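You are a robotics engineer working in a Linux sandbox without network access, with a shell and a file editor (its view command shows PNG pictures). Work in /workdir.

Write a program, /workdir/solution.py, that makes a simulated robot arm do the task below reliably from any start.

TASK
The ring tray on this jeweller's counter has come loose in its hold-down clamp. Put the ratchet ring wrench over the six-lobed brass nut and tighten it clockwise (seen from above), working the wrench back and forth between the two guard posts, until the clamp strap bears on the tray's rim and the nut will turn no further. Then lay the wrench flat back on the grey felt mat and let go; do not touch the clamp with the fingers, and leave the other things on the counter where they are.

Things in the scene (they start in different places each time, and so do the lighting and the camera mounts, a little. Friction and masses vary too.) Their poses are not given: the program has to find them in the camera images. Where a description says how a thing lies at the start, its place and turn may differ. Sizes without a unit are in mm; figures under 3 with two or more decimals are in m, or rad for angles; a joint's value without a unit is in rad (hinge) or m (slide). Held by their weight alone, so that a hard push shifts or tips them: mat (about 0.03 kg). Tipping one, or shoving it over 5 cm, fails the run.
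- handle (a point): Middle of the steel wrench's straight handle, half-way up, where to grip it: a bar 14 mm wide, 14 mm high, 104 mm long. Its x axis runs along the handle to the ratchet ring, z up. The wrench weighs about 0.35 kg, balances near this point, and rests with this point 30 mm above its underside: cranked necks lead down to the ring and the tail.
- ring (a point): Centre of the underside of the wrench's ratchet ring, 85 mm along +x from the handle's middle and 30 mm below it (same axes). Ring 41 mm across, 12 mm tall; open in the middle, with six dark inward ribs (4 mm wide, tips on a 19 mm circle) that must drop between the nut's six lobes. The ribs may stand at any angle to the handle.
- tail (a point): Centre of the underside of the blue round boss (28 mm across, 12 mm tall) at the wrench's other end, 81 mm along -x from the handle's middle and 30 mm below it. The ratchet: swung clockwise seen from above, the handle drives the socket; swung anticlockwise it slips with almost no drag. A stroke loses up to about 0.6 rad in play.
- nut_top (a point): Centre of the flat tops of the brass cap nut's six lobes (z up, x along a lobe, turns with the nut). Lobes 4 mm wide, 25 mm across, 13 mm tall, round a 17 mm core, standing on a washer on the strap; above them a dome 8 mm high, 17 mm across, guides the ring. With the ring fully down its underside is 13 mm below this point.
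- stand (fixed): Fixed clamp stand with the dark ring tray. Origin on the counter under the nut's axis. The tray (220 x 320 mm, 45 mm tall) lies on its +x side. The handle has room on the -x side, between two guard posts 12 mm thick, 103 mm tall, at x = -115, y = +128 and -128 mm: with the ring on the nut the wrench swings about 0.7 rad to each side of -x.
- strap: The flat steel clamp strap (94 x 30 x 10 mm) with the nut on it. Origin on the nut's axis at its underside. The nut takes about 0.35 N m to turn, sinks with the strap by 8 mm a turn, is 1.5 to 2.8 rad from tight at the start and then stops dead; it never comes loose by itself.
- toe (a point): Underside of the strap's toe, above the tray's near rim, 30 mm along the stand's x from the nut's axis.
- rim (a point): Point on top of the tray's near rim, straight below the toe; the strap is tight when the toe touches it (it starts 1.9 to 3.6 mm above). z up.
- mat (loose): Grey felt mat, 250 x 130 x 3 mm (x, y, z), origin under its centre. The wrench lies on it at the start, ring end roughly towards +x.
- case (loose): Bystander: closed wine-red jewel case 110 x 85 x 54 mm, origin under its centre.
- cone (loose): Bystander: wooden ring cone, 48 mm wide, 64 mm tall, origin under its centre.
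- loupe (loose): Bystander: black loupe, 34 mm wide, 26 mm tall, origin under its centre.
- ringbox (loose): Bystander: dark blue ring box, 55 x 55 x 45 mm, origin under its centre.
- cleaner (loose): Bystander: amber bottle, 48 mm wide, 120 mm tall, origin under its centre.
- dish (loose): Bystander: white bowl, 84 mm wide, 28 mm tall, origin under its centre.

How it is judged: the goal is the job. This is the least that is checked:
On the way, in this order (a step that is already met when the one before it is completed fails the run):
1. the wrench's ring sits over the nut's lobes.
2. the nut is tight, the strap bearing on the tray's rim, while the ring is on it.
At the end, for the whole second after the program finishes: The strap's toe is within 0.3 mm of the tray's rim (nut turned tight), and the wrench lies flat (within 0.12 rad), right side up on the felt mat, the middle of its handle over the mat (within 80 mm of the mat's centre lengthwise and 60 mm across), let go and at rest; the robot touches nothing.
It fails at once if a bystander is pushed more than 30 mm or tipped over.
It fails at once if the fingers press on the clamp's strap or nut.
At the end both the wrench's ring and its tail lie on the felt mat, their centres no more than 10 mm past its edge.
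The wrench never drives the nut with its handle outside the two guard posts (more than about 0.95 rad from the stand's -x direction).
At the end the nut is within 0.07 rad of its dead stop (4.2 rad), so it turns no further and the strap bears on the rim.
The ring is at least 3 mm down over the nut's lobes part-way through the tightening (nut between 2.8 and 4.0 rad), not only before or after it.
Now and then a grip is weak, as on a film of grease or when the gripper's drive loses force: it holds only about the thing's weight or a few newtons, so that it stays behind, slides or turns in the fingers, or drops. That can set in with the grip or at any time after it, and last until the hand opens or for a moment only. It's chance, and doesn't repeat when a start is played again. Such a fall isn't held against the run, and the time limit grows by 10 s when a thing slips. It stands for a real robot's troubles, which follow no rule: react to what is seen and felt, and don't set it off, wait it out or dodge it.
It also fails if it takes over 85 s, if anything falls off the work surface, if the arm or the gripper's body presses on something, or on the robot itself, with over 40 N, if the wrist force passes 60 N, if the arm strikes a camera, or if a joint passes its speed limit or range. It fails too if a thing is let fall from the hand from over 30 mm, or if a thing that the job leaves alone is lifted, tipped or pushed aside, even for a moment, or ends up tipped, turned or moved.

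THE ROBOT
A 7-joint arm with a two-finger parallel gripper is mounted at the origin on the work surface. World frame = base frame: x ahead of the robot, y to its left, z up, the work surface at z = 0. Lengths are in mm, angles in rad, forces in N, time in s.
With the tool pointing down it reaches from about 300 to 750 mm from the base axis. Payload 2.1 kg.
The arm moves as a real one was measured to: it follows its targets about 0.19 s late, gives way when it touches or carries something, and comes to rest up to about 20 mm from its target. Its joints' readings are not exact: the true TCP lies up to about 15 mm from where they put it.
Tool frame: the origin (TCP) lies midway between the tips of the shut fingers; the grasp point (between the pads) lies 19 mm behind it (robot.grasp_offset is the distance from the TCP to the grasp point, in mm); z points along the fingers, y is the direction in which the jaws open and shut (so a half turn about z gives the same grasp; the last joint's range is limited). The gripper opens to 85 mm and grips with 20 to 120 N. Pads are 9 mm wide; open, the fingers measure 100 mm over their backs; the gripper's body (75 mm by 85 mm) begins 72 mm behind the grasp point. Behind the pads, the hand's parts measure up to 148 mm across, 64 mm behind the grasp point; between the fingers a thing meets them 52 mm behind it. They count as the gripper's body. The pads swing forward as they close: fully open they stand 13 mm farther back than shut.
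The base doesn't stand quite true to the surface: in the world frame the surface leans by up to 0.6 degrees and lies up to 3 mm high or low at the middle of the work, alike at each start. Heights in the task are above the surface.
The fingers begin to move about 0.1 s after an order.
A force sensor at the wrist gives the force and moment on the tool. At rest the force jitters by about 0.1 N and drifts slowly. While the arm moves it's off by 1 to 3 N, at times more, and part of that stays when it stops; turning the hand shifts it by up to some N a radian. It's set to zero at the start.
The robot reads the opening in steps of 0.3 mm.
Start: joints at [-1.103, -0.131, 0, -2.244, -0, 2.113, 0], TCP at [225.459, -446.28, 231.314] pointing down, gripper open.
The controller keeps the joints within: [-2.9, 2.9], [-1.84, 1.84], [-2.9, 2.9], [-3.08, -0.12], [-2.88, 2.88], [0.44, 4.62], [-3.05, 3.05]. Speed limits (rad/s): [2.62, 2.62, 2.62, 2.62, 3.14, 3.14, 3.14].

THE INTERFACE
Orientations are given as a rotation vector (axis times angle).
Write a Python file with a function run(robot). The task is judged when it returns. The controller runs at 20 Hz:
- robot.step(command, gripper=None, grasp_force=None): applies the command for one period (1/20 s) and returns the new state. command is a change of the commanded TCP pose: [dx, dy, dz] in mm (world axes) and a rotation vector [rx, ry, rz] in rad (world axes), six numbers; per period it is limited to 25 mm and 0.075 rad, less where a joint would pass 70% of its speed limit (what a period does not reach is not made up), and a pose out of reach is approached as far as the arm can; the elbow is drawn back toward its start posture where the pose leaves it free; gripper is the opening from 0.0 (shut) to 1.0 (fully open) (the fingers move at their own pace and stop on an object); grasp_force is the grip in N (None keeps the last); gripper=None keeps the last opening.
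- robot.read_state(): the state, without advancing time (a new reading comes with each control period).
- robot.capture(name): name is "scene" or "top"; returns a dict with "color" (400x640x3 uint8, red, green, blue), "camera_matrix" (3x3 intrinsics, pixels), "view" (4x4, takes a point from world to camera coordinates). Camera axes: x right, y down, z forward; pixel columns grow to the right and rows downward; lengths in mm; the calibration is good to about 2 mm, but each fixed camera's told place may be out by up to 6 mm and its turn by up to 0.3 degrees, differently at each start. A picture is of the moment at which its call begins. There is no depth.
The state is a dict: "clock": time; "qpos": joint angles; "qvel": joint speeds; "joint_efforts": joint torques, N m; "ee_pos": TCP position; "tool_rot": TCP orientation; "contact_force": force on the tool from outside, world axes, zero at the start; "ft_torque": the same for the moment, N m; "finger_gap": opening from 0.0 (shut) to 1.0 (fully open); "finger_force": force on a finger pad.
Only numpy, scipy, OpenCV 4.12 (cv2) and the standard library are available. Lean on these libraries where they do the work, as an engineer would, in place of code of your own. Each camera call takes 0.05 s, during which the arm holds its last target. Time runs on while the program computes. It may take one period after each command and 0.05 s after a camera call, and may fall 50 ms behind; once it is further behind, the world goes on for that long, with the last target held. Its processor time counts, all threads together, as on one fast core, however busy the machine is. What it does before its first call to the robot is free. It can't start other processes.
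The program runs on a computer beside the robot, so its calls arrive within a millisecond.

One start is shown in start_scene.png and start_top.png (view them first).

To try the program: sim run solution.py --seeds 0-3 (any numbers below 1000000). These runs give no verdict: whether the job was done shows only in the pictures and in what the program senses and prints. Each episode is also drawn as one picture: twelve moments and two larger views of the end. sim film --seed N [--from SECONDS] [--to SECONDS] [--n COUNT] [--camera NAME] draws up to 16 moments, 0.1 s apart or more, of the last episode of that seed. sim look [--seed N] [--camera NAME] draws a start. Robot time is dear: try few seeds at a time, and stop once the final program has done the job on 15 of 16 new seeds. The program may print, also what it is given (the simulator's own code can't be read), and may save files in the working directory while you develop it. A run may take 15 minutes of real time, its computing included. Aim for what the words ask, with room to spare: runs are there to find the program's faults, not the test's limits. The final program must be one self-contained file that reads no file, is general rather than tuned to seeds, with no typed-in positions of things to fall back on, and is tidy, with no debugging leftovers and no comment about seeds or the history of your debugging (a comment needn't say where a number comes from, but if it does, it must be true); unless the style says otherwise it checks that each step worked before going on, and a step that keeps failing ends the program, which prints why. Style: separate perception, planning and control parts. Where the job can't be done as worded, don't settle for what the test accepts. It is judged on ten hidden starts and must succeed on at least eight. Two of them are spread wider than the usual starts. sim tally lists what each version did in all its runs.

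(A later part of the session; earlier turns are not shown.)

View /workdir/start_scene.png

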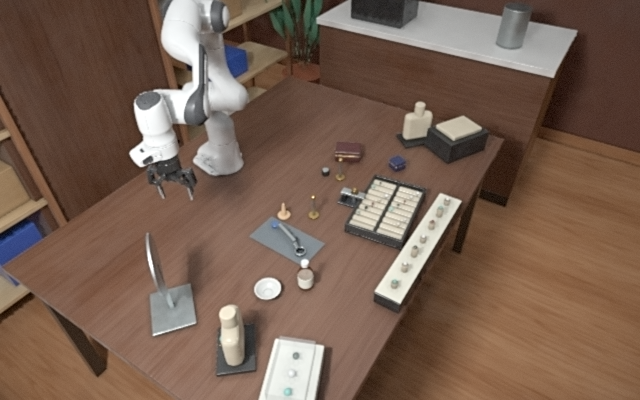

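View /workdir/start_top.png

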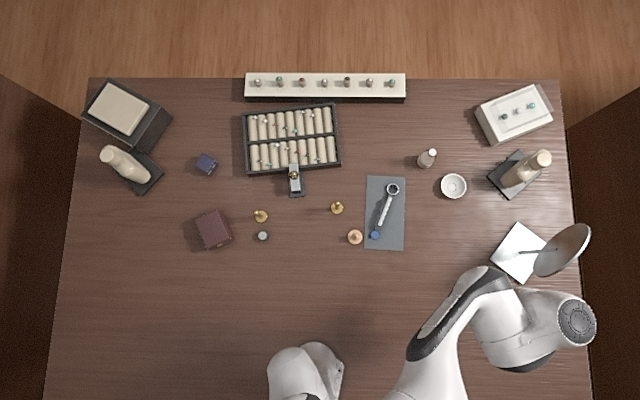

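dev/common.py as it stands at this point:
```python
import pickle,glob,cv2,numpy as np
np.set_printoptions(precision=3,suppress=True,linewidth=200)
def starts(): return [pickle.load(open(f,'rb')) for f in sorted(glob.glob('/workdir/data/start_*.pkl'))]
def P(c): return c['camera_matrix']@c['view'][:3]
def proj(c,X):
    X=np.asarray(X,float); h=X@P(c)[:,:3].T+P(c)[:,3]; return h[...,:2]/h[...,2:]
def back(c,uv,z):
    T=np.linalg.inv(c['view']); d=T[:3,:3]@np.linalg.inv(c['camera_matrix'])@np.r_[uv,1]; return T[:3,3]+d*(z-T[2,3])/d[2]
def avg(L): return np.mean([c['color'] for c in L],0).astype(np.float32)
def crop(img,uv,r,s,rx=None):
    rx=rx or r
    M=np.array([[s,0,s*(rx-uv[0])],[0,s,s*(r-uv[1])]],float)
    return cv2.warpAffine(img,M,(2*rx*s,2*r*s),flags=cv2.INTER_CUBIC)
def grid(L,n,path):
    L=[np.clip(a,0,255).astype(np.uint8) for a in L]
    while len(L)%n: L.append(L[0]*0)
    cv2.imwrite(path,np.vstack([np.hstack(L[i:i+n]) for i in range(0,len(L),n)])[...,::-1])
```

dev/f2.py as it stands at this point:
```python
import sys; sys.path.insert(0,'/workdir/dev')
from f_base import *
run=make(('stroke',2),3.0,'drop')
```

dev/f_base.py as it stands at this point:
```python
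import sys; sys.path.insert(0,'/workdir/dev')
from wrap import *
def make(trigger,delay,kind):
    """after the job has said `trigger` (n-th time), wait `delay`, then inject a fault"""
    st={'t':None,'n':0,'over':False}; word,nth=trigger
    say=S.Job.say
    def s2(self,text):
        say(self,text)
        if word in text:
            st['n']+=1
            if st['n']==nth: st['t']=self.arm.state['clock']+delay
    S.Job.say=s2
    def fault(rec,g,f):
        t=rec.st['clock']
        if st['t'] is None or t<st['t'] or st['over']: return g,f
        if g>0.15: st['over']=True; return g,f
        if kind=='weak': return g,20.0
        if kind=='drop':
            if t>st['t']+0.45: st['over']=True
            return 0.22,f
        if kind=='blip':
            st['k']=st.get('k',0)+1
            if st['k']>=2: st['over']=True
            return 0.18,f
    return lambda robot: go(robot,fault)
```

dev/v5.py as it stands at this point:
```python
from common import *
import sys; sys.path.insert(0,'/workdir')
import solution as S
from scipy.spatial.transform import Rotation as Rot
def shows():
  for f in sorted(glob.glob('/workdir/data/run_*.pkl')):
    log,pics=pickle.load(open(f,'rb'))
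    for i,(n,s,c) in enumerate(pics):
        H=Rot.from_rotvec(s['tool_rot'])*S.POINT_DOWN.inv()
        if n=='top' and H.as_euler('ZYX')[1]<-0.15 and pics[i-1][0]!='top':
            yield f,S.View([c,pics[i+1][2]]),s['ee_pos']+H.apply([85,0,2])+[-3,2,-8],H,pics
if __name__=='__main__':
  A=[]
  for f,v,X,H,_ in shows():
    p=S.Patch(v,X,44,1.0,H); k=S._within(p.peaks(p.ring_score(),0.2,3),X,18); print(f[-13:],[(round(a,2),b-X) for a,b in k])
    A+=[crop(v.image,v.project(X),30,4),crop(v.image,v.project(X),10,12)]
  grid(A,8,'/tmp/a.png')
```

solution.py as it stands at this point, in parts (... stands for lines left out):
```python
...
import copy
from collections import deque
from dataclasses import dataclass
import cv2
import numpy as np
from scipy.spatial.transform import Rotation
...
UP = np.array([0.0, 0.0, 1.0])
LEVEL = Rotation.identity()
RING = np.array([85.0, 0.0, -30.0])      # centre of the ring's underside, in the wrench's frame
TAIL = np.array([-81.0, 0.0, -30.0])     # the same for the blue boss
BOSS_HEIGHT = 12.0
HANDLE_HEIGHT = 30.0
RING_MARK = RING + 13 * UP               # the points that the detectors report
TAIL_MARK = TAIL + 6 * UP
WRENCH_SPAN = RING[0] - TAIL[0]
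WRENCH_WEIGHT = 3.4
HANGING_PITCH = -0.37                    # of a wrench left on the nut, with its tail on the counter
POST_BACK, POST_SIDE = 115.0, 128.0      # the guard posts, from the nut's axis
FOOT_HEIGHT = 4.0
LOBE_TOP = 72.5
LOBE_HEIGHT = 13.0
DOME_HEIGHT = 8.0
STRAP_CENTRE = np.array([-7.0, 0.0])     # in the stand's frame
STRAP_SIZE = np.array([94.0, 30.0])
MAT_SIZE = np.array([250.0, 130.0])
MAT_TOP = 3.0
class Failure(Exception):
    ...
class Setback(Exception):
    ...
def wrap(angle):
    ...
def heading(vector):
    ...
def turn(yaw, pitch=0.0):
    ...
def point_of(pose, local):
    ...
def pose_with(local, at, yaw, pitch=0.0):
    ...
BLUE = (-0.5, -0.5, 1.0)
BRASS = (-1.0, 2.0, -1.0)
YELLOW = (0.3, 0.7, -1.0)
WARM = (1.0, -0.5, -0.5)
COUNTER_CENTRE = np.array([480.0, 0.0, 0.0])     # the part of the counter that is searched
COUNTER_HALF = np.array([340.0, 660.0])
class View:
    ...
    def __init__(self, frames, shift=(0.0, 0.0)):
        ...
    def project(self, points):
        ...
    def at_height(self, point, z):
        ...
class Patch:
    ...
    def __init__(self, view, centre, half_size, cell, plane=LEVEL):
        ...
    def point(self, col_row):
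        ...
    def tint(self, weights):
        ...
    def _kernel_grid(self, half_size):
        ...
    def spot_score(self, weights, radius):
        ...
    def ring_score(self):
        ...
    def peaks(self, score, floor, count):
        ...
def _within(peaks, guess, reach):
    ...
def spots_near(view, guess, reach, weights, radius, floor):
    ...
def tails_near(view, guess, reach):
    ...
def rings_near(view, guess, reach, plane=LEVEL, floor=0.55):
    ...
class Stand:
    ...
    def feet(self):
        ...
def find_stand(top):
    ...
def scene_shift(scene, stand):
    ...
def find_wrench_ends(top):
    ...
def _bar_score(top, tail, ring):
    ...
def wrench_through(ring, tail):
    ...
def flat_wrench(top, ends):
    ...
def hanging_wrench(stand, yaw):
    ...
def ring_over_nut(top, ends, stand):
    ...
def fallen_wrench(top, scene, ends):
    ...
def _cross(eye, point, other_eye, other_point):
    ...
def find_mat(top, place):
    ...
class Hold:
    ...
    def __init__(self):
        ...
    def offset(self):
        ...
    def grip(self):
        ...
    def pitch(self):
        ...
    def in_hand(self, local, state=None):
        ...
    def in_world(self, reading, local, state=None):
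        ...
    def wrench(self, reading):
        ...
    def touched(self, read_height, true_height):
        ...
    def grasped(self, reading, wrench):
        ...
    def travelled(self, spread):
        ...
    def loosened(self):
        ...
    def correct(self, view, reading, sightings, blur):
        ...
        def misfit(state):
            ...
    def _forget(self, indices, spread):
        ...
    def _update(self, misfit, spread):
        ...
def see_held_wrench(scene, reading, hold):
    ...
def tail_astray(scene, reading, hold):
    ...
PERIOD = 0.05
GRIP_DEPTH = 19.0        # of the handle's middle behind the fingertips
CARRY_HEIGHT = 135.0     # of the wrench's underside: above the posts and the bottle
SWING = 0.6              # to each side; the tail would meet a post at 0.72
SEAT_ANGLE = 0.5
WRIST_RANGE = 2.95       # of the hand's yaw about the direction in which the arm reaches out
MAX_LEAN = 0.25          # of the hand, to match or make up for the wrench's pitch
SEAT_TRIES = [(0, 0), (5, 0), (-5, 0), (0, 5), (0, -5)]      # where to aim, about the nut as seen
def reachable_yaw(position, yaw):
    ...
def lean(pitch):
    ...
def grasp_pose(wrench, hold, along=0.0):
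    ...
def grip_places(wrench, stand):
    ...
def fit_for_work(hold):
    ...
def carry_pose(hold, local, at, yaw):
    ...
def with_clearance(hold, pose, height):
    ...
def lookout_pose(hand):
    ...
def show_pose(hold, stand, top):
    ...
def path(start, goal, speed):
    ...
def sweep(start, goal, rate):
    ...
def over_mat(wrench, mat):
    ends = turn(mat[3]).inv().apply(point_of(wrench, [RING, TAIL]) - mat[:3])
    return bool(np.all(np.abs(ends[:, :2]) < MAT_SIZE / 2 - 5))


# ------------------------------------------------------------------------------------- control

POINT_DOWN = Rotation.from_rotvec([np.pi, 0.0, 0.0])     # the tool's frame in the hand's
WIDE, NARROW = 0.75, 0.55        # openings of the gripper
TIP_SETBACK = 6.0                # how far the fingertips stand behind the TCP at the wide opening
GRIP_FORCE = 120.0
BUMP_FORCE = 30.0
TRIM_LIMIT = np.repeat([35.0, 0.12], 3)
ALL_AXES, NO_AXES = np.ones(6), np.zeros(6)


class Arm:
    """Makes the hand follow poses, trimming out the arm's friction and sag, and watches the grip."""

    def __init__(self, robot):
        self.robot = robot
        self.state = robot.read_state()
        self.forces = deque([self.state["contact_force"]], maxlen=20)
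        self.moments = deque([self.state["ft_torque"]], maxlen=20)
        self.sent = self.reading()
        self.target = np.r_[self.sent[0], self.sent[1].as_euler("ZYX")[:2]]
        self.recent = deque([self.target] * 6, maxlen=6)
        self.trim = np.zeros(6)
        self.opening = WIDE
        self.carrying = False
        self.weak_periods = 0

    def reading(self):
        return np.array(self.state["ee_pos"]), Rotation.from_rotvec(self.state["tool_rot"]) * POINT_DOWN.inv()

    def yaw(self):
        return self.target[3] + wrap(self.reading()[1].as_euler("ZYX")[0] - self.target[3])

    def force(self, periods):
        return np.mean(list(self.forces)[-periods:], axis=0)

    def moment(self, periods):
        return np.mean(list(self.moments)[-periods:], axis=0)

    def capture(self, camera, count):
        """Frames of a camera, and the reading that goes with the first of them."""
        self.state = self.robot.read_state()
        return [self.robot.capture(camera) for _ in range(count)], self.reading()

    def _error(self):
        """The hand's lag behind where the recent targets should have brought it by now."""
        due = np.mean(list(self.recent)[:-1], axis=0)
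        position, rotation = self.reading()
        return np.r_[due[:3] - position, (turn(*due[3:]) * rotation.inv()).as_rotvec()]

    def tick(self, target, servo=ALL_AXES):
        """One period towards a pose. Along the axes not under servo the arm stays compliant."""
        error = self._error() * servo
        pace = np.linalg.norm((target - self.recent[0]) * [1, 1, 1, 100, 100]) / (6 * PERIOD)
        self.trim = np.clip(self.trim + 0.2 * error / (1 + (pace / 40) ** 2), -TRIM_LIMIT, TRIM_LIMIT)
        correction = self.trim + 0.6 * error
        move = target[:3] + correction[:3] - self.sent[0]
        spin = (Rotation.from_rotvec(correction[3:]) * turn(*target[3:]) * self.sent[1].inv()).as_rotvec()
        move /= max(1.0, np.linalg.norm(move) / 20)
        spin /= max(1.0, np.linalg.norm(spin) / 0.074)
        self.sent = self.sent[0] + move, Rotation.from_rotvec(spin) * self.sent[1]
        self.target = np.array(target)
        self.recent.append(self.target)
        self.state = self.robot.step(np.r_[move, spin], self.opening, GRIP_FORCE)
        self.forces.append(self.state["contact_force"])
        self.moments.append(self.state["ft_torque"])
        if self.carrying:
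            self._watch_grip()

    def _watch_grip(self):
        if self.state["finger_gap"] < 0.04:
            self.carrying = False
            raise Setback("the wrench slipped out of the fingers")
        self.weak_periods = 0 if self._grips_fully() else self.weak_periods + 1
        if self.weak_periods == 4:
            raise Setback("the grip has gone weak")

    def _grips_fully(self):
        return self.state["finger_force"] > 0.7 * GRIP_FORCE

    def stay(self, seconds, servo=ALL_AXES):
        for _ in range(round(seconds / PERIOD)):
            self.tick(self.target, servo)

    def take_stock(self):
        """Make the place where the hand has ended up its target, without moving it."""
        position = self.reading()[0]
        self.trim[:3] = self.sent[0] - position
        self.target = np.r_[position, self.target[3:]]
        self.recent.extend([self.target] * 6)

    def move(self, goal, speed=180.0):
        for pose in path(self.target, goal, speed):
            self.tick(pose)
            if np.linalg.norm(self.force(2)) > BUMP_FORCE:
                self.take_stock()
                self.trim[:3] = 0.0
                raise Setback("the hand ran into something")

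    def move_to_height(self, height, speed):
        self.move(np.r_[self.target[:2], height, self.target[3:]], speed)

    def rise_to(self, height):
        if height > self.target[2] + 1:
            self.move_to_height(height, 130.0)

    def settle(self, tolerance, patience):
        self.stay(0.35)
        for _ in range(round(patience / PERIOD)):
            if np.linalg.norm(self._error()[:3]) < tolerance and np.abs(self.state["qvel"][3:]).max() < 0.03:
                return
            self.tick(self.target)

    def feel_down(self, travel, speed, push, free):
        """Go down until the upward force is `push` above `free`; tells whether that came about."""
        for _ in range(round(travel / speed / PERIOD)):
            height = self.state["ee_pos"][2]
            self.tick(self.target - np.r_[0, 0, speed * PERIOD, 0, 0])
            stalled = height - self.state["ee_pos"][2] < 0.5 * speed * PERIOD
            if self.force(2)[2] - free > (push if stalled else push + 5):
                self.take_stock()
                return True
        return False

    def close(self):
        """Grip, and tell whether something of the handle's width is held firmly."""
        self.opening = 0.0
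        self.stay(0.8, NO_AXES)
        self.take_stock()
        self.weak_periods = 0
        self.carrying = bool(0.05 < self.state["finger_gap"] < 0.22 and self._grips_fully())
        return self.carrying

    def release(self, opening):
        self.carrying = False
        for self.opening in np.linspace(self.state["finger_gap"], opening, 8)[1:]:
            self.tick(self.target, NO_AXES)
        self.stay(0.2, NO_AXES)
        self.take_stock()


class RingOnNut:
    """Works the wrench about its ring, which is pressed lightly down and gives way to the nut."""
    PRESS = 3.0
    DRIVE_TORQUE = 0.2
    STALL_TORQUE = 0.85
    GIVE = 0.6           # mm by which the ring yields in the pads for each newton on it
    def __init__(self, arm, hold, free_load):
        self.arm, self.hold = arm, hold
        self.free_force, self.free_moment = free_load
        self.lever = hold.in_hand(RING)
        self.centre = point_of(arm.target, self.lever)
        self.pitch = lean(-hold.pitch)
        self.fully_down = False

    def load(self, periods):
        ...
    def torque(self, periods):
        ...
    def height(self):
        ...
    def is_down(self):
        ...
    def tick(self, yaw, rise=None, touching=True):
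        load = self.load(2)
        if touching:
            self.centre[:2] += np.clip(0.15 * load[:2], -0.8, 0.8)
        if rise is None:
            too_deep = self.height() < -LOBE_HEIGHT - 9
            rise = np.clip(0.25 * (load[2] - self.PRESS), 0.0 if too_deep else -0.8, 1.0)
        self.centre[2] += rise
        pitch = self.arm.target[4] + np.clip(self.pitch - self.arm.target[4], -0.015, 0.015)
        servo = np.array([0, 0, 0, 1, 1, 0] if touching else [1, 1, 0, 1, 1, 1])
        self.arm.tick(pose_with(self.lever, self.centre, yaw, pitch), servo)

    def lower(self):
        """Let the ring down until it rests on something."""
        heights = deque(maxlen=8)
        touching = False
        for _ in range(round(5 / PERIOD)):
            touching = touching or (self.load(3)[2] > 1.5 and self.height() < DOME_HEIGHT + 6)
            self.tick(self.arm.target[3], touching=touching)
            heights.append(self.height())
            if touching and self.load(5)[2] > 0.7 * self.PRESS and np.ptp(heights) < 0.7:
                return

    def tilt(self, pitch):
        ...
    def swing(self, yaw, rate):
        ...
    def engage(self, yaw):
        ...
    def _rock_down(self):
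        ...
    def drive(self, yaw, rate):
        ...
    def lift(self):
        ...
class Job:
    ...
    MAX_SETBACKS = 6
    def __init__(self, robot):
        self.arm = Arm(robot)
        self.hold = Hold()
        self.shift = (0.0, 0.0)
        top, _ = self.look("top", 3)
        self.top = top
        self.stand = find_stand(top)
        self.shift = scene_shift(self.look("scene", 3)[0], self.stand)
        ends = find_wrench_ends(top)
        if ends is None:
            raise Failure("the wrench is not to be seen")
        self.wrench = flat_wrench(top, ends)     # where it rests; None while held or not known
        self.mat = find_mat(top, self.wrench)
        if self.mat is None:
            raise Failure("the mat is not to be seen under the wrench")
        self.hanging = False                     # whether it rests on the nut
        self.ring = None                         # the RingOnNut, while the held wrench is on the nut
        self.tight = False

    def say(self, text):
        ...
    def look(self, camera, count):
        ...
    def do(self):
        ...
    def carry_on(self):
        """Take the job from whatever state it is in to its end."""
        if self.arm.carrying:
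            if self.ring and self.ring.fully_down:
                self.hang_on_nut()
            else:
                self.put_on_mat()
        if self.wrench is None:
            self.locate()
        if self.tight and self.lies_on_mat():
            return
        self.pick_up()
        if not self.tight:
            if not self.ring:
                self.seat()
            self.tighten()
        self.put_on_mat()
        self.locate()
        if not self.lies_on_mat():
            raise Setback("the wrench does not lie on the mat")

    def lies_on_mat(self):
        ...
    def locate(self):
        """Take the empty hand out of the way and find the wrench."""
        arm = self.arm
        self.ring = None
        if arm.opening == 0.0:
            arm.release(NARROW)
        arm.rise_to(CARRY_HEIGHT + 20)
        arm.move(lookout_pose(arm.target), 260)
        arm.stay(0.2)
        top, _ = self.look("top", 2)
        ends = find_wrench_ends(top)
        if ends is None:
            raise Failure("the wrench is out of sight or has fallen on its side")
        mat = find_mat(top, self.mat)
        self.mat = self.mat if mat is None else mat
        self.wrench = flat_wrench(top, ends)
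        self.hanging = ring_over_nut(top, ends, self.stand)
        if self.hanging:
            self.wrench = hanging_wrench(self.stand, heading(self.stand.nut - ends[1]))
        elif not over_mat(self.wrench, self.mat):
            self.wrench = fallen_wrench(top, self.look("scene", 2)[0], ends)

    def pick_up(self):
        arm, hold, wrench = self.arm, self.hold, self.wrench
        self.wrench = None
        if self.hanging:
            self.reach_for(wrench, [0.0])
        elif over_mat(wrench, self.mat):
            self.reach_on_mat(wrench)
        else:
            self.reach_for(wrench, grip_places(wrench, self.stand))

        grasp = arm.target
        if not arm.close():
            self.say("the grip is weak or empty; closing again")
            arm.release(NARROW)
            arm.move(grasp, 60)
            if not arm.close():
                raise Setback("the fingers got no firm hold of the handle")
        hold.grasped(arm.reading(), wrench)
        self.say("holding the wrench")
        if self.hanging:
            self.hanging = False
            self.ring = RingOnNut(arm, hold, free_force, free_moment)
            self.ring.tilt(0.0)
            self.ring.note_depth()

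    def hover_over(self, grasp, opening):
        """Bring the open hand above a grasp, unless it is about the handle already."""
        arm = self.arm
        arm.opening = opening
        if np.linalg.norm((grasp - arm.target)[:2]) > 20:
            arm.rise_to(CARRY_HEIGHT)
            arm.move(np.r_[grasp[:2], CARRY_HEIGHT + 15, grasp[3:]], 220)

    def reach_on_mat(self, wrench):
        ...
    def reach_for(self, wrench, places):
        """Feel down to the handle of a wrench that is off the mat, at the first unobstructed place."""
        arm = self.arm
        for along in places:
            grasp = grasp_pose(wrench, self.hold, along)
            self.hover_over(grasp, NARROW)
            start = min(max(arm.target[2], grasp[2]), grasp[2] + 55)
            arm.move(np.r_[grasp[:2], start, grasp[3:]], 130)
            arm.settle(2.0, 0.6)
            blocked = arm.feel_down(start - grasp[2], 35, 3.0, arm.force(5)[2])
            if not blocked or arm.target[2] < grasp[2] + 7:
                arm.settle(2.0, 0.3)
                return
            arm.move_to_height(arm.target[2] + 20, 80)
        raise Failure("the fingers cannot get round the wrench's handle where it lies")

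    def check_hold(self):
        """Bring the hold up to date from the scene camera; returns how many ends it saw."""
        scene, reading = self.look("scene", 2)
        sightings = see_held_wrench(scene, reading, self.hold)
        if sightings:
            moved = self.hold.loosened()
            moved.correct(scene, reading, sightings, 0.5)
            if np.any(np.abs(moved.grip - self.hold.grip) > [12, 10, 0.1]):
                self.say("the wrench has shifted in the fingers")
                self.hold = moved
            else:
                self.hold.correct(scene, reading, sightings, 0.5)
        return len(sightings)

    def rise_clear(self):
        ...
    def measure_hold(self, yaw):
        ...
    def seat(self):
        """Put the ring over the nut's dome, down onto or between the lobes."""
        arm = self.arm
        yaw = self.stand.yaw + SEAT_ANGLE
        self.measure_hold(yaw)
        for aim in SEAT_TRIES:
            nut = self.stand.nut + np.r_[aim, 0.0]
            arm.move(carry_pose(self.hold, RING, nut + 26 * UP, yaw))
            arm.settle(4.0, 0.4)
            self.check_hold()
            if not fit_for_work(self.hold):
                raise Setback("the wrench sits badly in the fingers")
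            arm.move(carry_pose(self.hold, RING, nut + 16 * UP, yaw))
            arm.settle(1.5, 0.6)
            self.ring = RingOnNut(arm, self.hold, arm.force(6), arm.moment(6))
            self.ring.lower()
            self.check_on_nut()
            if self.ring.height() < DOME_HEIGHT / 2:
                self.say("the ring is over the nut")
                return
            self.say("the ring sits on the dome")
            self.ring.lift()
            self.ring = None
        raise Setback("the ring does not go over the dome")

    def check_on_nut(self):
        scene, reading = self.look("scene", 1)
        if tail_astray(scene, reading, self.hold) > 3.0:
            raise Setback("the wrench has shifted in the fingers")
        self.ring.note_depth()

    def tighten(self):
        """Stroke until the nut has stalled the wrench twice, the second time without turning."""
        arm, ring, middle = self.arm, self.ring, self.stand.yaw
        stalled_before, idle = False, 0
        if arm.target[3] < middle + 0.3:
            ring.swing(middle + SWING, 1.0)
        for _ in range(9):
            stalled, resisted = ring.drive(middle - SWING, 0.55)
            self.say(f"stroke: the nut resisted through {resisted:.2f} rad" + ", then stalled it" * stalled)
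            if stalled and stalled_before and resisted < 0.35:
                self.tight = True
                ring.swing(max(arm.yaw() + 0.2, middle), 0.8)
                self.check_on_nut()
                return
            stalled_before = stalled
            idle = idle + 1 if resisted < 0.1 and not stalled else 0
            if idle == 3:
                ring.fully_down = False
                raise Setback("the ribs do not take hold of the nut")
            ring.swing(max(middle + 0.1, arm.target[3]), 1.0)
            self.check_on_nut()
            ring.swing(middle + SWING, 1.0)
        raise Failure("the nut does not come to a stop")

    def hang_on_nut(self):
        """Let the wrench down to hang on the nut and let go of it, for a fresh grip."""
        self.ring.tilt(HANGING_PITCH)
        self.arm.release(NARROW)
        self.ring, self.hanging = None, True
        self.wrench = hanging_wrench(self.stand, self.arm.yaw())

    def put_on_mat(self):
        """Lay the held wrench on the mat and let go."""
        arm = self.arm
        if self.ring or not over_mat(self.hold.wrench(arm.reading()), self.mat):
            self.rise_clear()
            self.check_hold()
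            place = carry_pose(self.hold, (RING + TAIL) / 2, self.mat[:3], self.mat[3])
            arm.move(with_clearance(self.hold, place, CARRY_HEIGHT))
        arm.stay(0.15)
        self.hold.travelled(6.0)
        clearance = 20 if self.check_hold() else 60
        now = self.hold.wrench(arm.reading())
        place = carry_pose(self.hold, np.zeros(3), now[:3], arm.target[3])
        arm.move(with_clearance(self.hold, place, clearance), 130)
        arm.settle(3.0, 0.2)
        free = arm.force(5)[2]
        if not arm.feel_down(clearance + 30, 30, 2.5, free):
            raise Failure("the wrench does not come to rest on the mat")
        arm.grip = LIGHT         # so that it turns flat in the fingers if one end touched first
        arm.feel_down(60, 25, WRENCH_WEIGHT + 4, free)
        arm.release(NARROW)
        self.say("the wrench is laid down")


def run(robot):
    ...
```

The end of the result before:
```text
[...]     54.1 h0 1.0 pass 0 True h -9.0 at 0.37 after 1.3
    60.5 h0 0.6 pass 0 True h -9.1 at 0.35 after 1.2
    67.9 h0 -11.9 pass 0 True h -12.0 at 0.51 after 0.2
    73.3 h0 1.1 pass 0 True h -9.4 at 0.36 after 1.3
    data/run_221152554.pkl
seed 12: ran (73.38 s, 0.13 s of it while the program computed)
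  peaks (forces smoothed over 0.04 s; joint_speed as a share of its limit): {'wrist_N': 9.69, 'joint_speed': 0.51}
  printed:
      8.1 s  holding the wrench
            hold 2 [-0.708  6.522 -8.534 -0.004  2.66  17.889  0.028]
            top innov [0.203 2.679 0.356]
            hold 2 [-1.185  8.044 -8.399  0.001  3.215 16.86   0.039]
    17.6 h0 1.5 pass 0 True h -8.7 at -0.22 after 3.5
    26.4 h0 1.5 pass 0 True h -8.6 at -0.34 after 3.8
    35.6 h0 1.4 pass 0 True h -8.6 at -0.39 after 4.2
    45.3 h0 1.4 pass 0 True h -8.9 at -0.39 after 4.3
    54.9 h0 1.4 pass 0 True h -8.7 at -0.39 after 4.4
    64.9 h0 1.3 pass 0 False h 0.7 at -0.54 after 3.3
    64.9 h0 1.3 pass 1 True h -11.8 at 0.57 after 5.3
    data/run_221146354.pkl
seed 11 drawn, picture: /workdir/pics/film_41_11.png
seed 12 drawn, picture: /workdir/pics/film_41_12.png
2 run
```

```bash
cd /workdir/dev; cat > v6.py <<'E'
from common import *
import sys; sys.path.insert(0,'/workdir')
import solution as S
from scipy.spatial.transform import Rotation as Rot
A=[]
for f in ('220988825','221152554','220809097','221146354'):
    log,pics=pickle.load(open('../data/run_%s.pkl'%f,'rb'))
    top=S.View([p[2] for p in pics[:3]]); st=S.find_stand(top); sh=S.scene_shift(S.View([p[2] for p in pics[3:6]]),st); print(f,sh,st)
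    for i in (6,10):
        s=pics[i][1]; H=Rot.from_rotvec(s['tool_rot'])*S.POINT_DOWN.inv(); v=S.View([p[2] for p in pics[i:i+2]],sh)
        R=s['ee_pos']+H.apply([85,0,2])-[0,0,8];T=s['ee_pos']+H.apply([-81,0,-5])-[0,0,8]
        r=S.rings_near(v,R,30,H)[0];t=S.tails_near(v,T,90)[0]
        print(' ',s['clock'],s['ee_pos'],H.as_euler('ZYX'),s['qvel'].round(2),round(r[0],2),v.project(r[1])-v.project(R),v.project(t[1])-v.project(T))
        im=crop(v.image,v.project((R+T)/2),14,8,30).copy()
        for X in (r[1],t[1]): cv2.drawMarker(im,tuple(np.int32((v.project(X)-v.project((R+T)/2))*8+[240,112])),(0,255,0),0,7,1)
        A.append(im)
grid(A,4,'/tmp/a.png')
E
python3 v6.py
```

View /tmp/a.png

```text
220988825 [-1.072  0.063] Stand(nut=array([483.02 ,  39.427,  72.5  ]), yaw=np.float64(-0.12872658720244523))
  9.975 [403.373   8.653 156.059] [0.373 0.    0.005] [ 0.04  0.   -0.07 -0.01  0.    0.02  0.01] 0.73 [0.661 0.036] [-0.291 -0.354]
  13.125 [407.158   4.592 130.238] [ 0.372 -0.024 -0.006] [ 0.   -0.11  0.   -0.15 -0.01 -0.    0.01] 0.93 [ 0.319 -0.3  ] [-0.266 -0.74 ]
221152554 [-1.072  0.063] Stand(nut=array([483.02 ,  39.427,  72.5  ]), yaw=np.float64(-0.12872658720244523))
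  9.975 [403.366   8.655 156.054] [0.373 0.    0.005] [ 0.04  0.   -0.07 -0.01  0.    0.02  0.01] 0.87 [-0.265  1.22 ] [-0.715 -0.75 ]
  13.075 [408.889   4.095 132.446] [ 0.373 -0.058 -0.006] [ 0.02 -0.15 -0.   -0.16 -0.01 -0.    0.03] 0.87 [-0.242  1.183] [-0.695 -0.995]
220809097 [0.1   2.708] Stand(nut=array([514.011, -74.111,  72.5  ]), yaw=np.float64(0.04555602483201682))
  11.725 [ 442.019 -115.683  155.115] [0.552 0.003 0.005] [-0.09 -0.01  0.09 -0.02  0.    0.02  0.  ] 0.74 [ 1.713 -1.324] [ 1.845 -1.627]
  14.725 [ 441.516 -128.584  131.039] [ 0.546 -0.024 -0.008] [-0.04 -0.1   0.05 -0.16 -0.01 -0.    0.02] 0.88 [ 1.469 -1.431] [ 1.516 -1.553]
221146354 [0.1   2.708] Stand(nut=array([514.011, -74.111,  72.5  ]), yaw=np.float64(0.04555602483201682))
  11.7333 [ 442.025 -115.687  155.117] [0.552 0.003 0.005] [-0.09 -0.01  0.08 -0.02  0.    0.02  0.  ] 0.92 [1.449 0.107] [ 1.417 -1.409]
  14.6833 [ 441.812 -129.1    135.16 ] [ 0.546 -0.051 -0.009] [-0.06 -0.16  0.04 -0.18 -0.03 -0.    0.01] 0.9 [ 1.477 -0.079] [ 1.313 -1.333]
```

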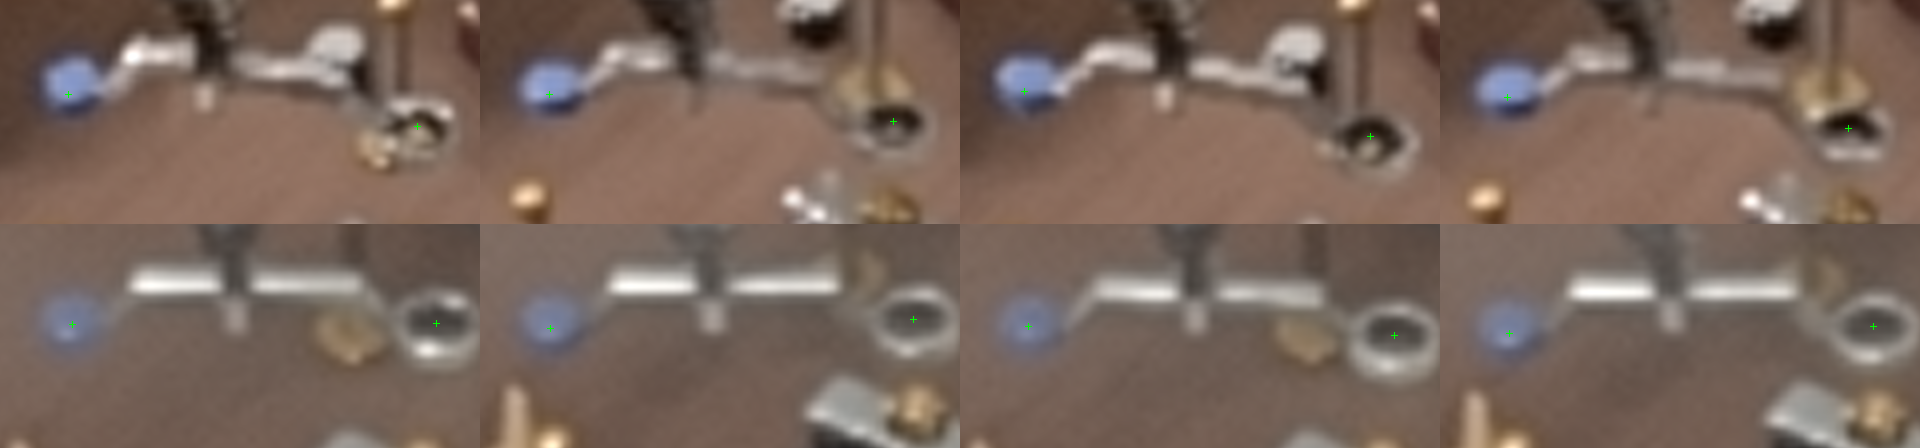

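```bash
cd /workdir; python3 - <<'E'
import pickle,glob,numpy as np
for f in sorted(glob.glob('data/run_*.pkl')):
    log,_=pickle.load(open(f,'rb')); ev=[]
    n=0
    for a,b in zip(log,log[1:]):
        n=n+1 if b['g']==0 else 0
        if n>10 and abs(a['finger_force']-b['finger_force'])>4: ev.append((round(b['clock'],2),round(b['finger_force'])))
    print(f,round(log[-1]['clock']),ev[:6])
s=open('solution.py').read()
def rep(a,b,new):
    global s
    i=s.index(a); j=s.index(b,i) if b else len(s); s=s[:i]+new+s[j:]
def sub(a,b):
    global s
    assert s.count(a)==1,(a,s.count(a)); s=s.replace(a,b)
sub("[1, 1, 1, 100, 100]","[1, 1, 1, 100, 400]")
rep('    def capture(self','    def _error','''    def capture(self, camera, count):
        """Frames of a camera, and the mean of the readings that go with them."""
        frames, readings = [], []
        for _ in range(count):
            self.state = self.robot.read_state()
            readings.append(self.reading())
            frames.append(self.robot.capture(camera))
        positions, rotations = zip(*readings)
        return frames, (np.mean(positions, axis=0), Rotation.concatenate(rotations).mean())

''')
sub('''    PRESS = 3.0
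''','')
sub('''        self.fully_down = False

    def load''','''        self.press = 3.0
        self.fully_down = False

    def load''')
s=s.replace('self.PRESS','self.press')
sub('''        self.tight = False

    def say''','''        self.free_load = (-WRENCH_WEIGHT * UP, np.zeros(3))      # with the wrench held clear
        self.tight = False

    def say''')
rep('''        if self.arm.carrying:
            if self.ring and''','''        if self.tight and self.lies''','''        if self.arm.carrying:
            if self.ring and self.ring.fully_down:
                self.hang_on_nut()
            else:
                self.put_on_mat()
        if self.wrench is None:
            self.locate()
''')
sub('''                self.seat()
            self.tighten()''','''                self.seat()
            self.engage()
            self.tighten()''')
sub('''grip_places(wrench, self.stand))

''','''grip_places(wrench, self.stand))
''')
sub('''RingOnNut(arm, hold, free_force, free_moment)
            self.ring.tilt(0.0)
            self.ring.note_depth()
''','''RingOnNut(arm, hold, self.free_load)
            self.ring.tilt(0.0)
''')
sub('''            self.ring = RingOnNut(arm, self.hold, arm.force(6), arm.moment(6))
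''','''            self.free_load = arm.force(6), arm.moment(6)
            self.ring = RingOnNut(arm, self.hold, self.free_load)
''')
sub('''            if self.ring.height() < DOME_HEIGHT / 2:''','''            if self.ring.height() < DOME_HEIGHT - 2.5:''')
sub('''        if np.linalg.norm((grasp - arm.target)[:2]) > 20:
            arm.rise_to(CARRY_HEIGHT)
            arm.move(np.r_[grasp[:2], CARRY_HEIGHT + 15, grasp[3:]], 220)
''','''        arm.rise_to(CARRY_HEIGHT)
        arm.move(np.r_[grasp[:2], CARRY_HEIGHT + 15, grasp[3:]], 220)
''')
sub('''        """Bring the open hand above a grasp, unless it is about the handle already."""
''','')
rep('''        for along in places:
            grasp''','    def check_hold','''        grasps = [grasp_pose(wrench, self.hold, along) for along in places]
        for grasp in grasps:
            if grasp is grasps[0]:
                self.hover_over(grasp, NARROW)
            arm.move(grasp + np.r_[0, 0, 50, 0, 0], 130)
            arm.settle(2.0, 0.6)
            blocked = arm.feel_down(50, 35, 3.0, arm.force(5)[2])
            if not blocked or arm.target[2] < grasp[2] + 7:
                arm.settle(2.0, 0.3)
                return
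            arm.rise_to(grasp[2] + 55)
        raise Failure("the fingers cannot get round the wrench's handle where it lies")

''')
rep('    def check_on_nut','    def put_on_mat','''    def check_on_nut(self):
        scene, reading = self.look("scene", 1)
        if tail_astray(scene, reading, self.hold) > 3.5:
            raise Setback("the wrench has shifted in the fingers")
        self.ring.fully_down |= self.ring.is_down()

    def swing_back(self):
        """The idle stroke, with a look at the wrench half-way."""
        self.ring.swing(max(self.stand.yaw + 0.1, self.arm.yaw() + 0.15), 1.0)
        self.check_on_nut()
        self.ring.swing(self.stand.yaw + SWING, 1.0)

    def engage(self):
        """Get the ribs right down between the lobes."""
        ring = self.ring
        for _ in range(4):
            if ring.is_down() or ring.engage(self.stand.yaw - SWING):
                self.say("the ribs are down between the lobes")
                return
            ring.press += 0.7
            ring.swing(self.stand.yaw + SWING, 0.7)
            self.check_on_nut()
        raise Setback("the ribs do not drop between the lobes")

    def tighten(self):
        """Stroke until the nut stalls the wrench, and then again without having turned."""
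        arm, ring, middle = self.arm, self.ring, self.stand.yaw
        for _ in range(9):
            if arm.target[3] < middle + 0.3:
                self.swing_back()
            stalled, resisted = ring.drive(middle - SWING, 0.55)
            self.say(f"stroke: the nut resisted through {resisted:.2f} rad" + ", then stalled it" * stalled)
            confirmed = self.tight and stalled and resisted < 0.35
            self.tight = stalled
            if confirmed:
                ring.swing(max(arm.yaw() + 0.2, middle), 0.8)
                self.check_on_nut()
                return
            if not stalled and resisted < 0.1:
                ring.fully_down = False
                self.engage()
        raise Failure("the nut does not come to a stop")

    def hang_on_nut(self):
        """Let the wrench down to hang on the nut and let go of it, for a fresh grip."""
        self.ring.tilt(HANGING_PITCH)
        self.arm.release(NARROW)

''')
rep('''        if not arm.feel_down(clearance + 30''','''        arm.release(NARROW)
        self.say("the wrench is laid''','''        askew = abs(place[4] + self.hold.pitch) > 0.1       # then pressing turns it flat in the fingers
        if not arm.feel_down(clearance + 90, 30, WRENCH_WEIGHT + (12 if askew else 2), free):
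            raise Failure("the wrench does not come to rest on the mat")
''')
open('solution.py','w').write(s)
E
sim run dev/f2.py --seeds 14; echo "import sys; sys.path.insert(0,'/workdir/dev')
from f_base import *
run=make(('holding',1),1.2,'drop')" > dev/f5.py; sim run dev/f5.py --seeds 15
```

```text
data/run_219953836.pkl 39 []
data/run_219961665.pkl 49 []
data/run_220024116.pkl 29 []
data/run_220043206.pkl 8 [(7.08, 102), (7.12, 47), (7.62, 32), (7.67, 22), (7.72, 0)]
data/run_220043387.pkl 16 []
data/run_220043820.pkl 15 []
data/run_220046349.pkl 14 [(6.72, 102), (6.78, 14), (7.38, 0)]
data/run_220058332.pkl 15 []
data/run_220058409.pkl 15 []
data/run_220393429.pkl 43 []
data/run_220397013.pkl 48 []
data/run_220398167.pkl 49 []
data/run_220401457.pkl 51 []
data/run_220458268.pkl 48 []
data/run_220469835.pkl 51 []
data/run_220580173.pkl 47 []
data/run_220809097.pkl 45 []
data/run_220832811.pkl 14 []
data/run_220988825.pkl 50 [(36.77, 120)]
data/run_221146354.pkl 72 [(9.28, 113), (9.33, 124)]
data/run_221152554.pkl 77 []
seed 14: ran (65.35 s, 0.4 s of it while the program computed)
  peaks (forces smoothed over 0.04 s; joint_speed as a share of its limit): {'wrist_N': 10.5, 'joint_speed': 0.46}
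  printed:
      9.7 s  holding the wrench
            hold 2 [-9.002  5.016 -7.957 -0.    -6.745 19.157  0.015]
            top innov [-0.148  1.741  0.128]
            hold 2 [-9.164  6.315 -7.956  0.003 -6.866 18.65   0.022]
            astray 0.3  h -1.6
     20.2 s  the ring is over the nut
            landed [ 1.274 -0.54  -1.635]
     24.6 s  the ribs are down between the lobes
            astray 0.8  h -15.1
     28.5 s  stroke: the nut resisted through 0.87 rad
            astray 1.4  h -15.2
     32.7 s  stroke: the nut resisted through 0.73 rad
            astray 0.7  h -16.3
     36.0 s  setback: the grip has gone weak
            located [395.792 -80.471  62.733  -0.001  -0.37 ] True mat [513.453 341.211  -0.131]
     46.0 s  holding the wrench
     47.6 s  the ribs are down between the lobes
            astray 0.3  h -13.5
     49.9 s  stroke: the nut resisted through 0.15 rad, then stalled it
            astray 0.4  h -11.8
     52.2 s  stroke: the nut resisted through 0.12 rad, then stalled it
            astray 0.5  h -11.0
            hold 2 [-8.27   6.371 -8.593  0.001 -0.01  21.818 -0.088]
            hold 2 [-11.053   3.768  -9.337   0.002   0.14   21.829  -0.084]
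     60.5 s  the wrench is laid down
            located [506.331 343.611  33.046  -0.135   0.001] False mat [513.453 344.211  -0.131]
     63.9 s  done: the nut is tight and the wrench lies on the mat
    data/run_221317780.pkl
seed 14 drawn, picture: /workdir/pics/film_42_14.png
1 run
seed 15: ran (60.29 s, 0.39 s of it while the program computed)
  peaks (forces smoothed over 0.04 s; joint_speed as a share of its limit): {'wrist_N': 16.88, 'joint_speed': 0.38}
  printed:
      8.4 s  holding the wrench
      9.9 s  setback: the grip has gone weak
     10.1 s  the wrench has shifted in the fingers
            hold 1 [ 9.275 17.634 -6.03  -0.002 39.925 24.434 -0.183]
     10.4 s  setback: the wrench slipped out of the fingers
            located [381.124 318.633  33.036  -0.197   0.   ] False mat [365.189 340.926  -0.051]
     19.7 s  holding the wrench
            hold 2 [ 8.967 10.87  -8.61   0.001 -2.114 18.735 -0.013]
            top innov [1.31  2.891 0.917]
            hold 2 [ 7.01  11.736 -7.678  0.009  0.63  16.981 -0.007]
            astray 0.8  h -13.7
     30.6 s  the ring is over the nut
            landed [  0.432  -0.779 -13.685]
     30.6 s  the ribs are down between the lobes
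     33.0 s  stroke: the nut resisted through 0.83 rad
            astray 2.0  h -13.8
     37.2 s  stroke: the nut resisted through 0.74 rad
            astray 2.0  h -15.2
     41.4 s  stroke: the nut resisted through 0.74 rad
            astray 2.0  h -15.8
     45.1 s  stroke: the nut resisted through 0.51 rad, then stalled it
            astray 2.2  h -18.5
     48.0 s  stroke: the nut resisted through 0.22 rad, then stalled it
            astray 1.6  h -17.8
            hold 2 [-7.231  6.642 -8.278  0.012 15.542 16.769 -0.004]
            hold 2 [-8.411  4.823 -7.624  0.015 15.682 16.908  0.001]
     55.9 s  the wrench is laid down
            located [362.102 336.901  33.003   0.001   0.   ] False mat [365.189 340.926  -0.051]
     58.8 s  done: the nut is tight and the wrench lies on the mat
    data/run_221402116.pkl
seed 15 drawn, picture: /workdir/pics/film_43_15.png
1 run
```

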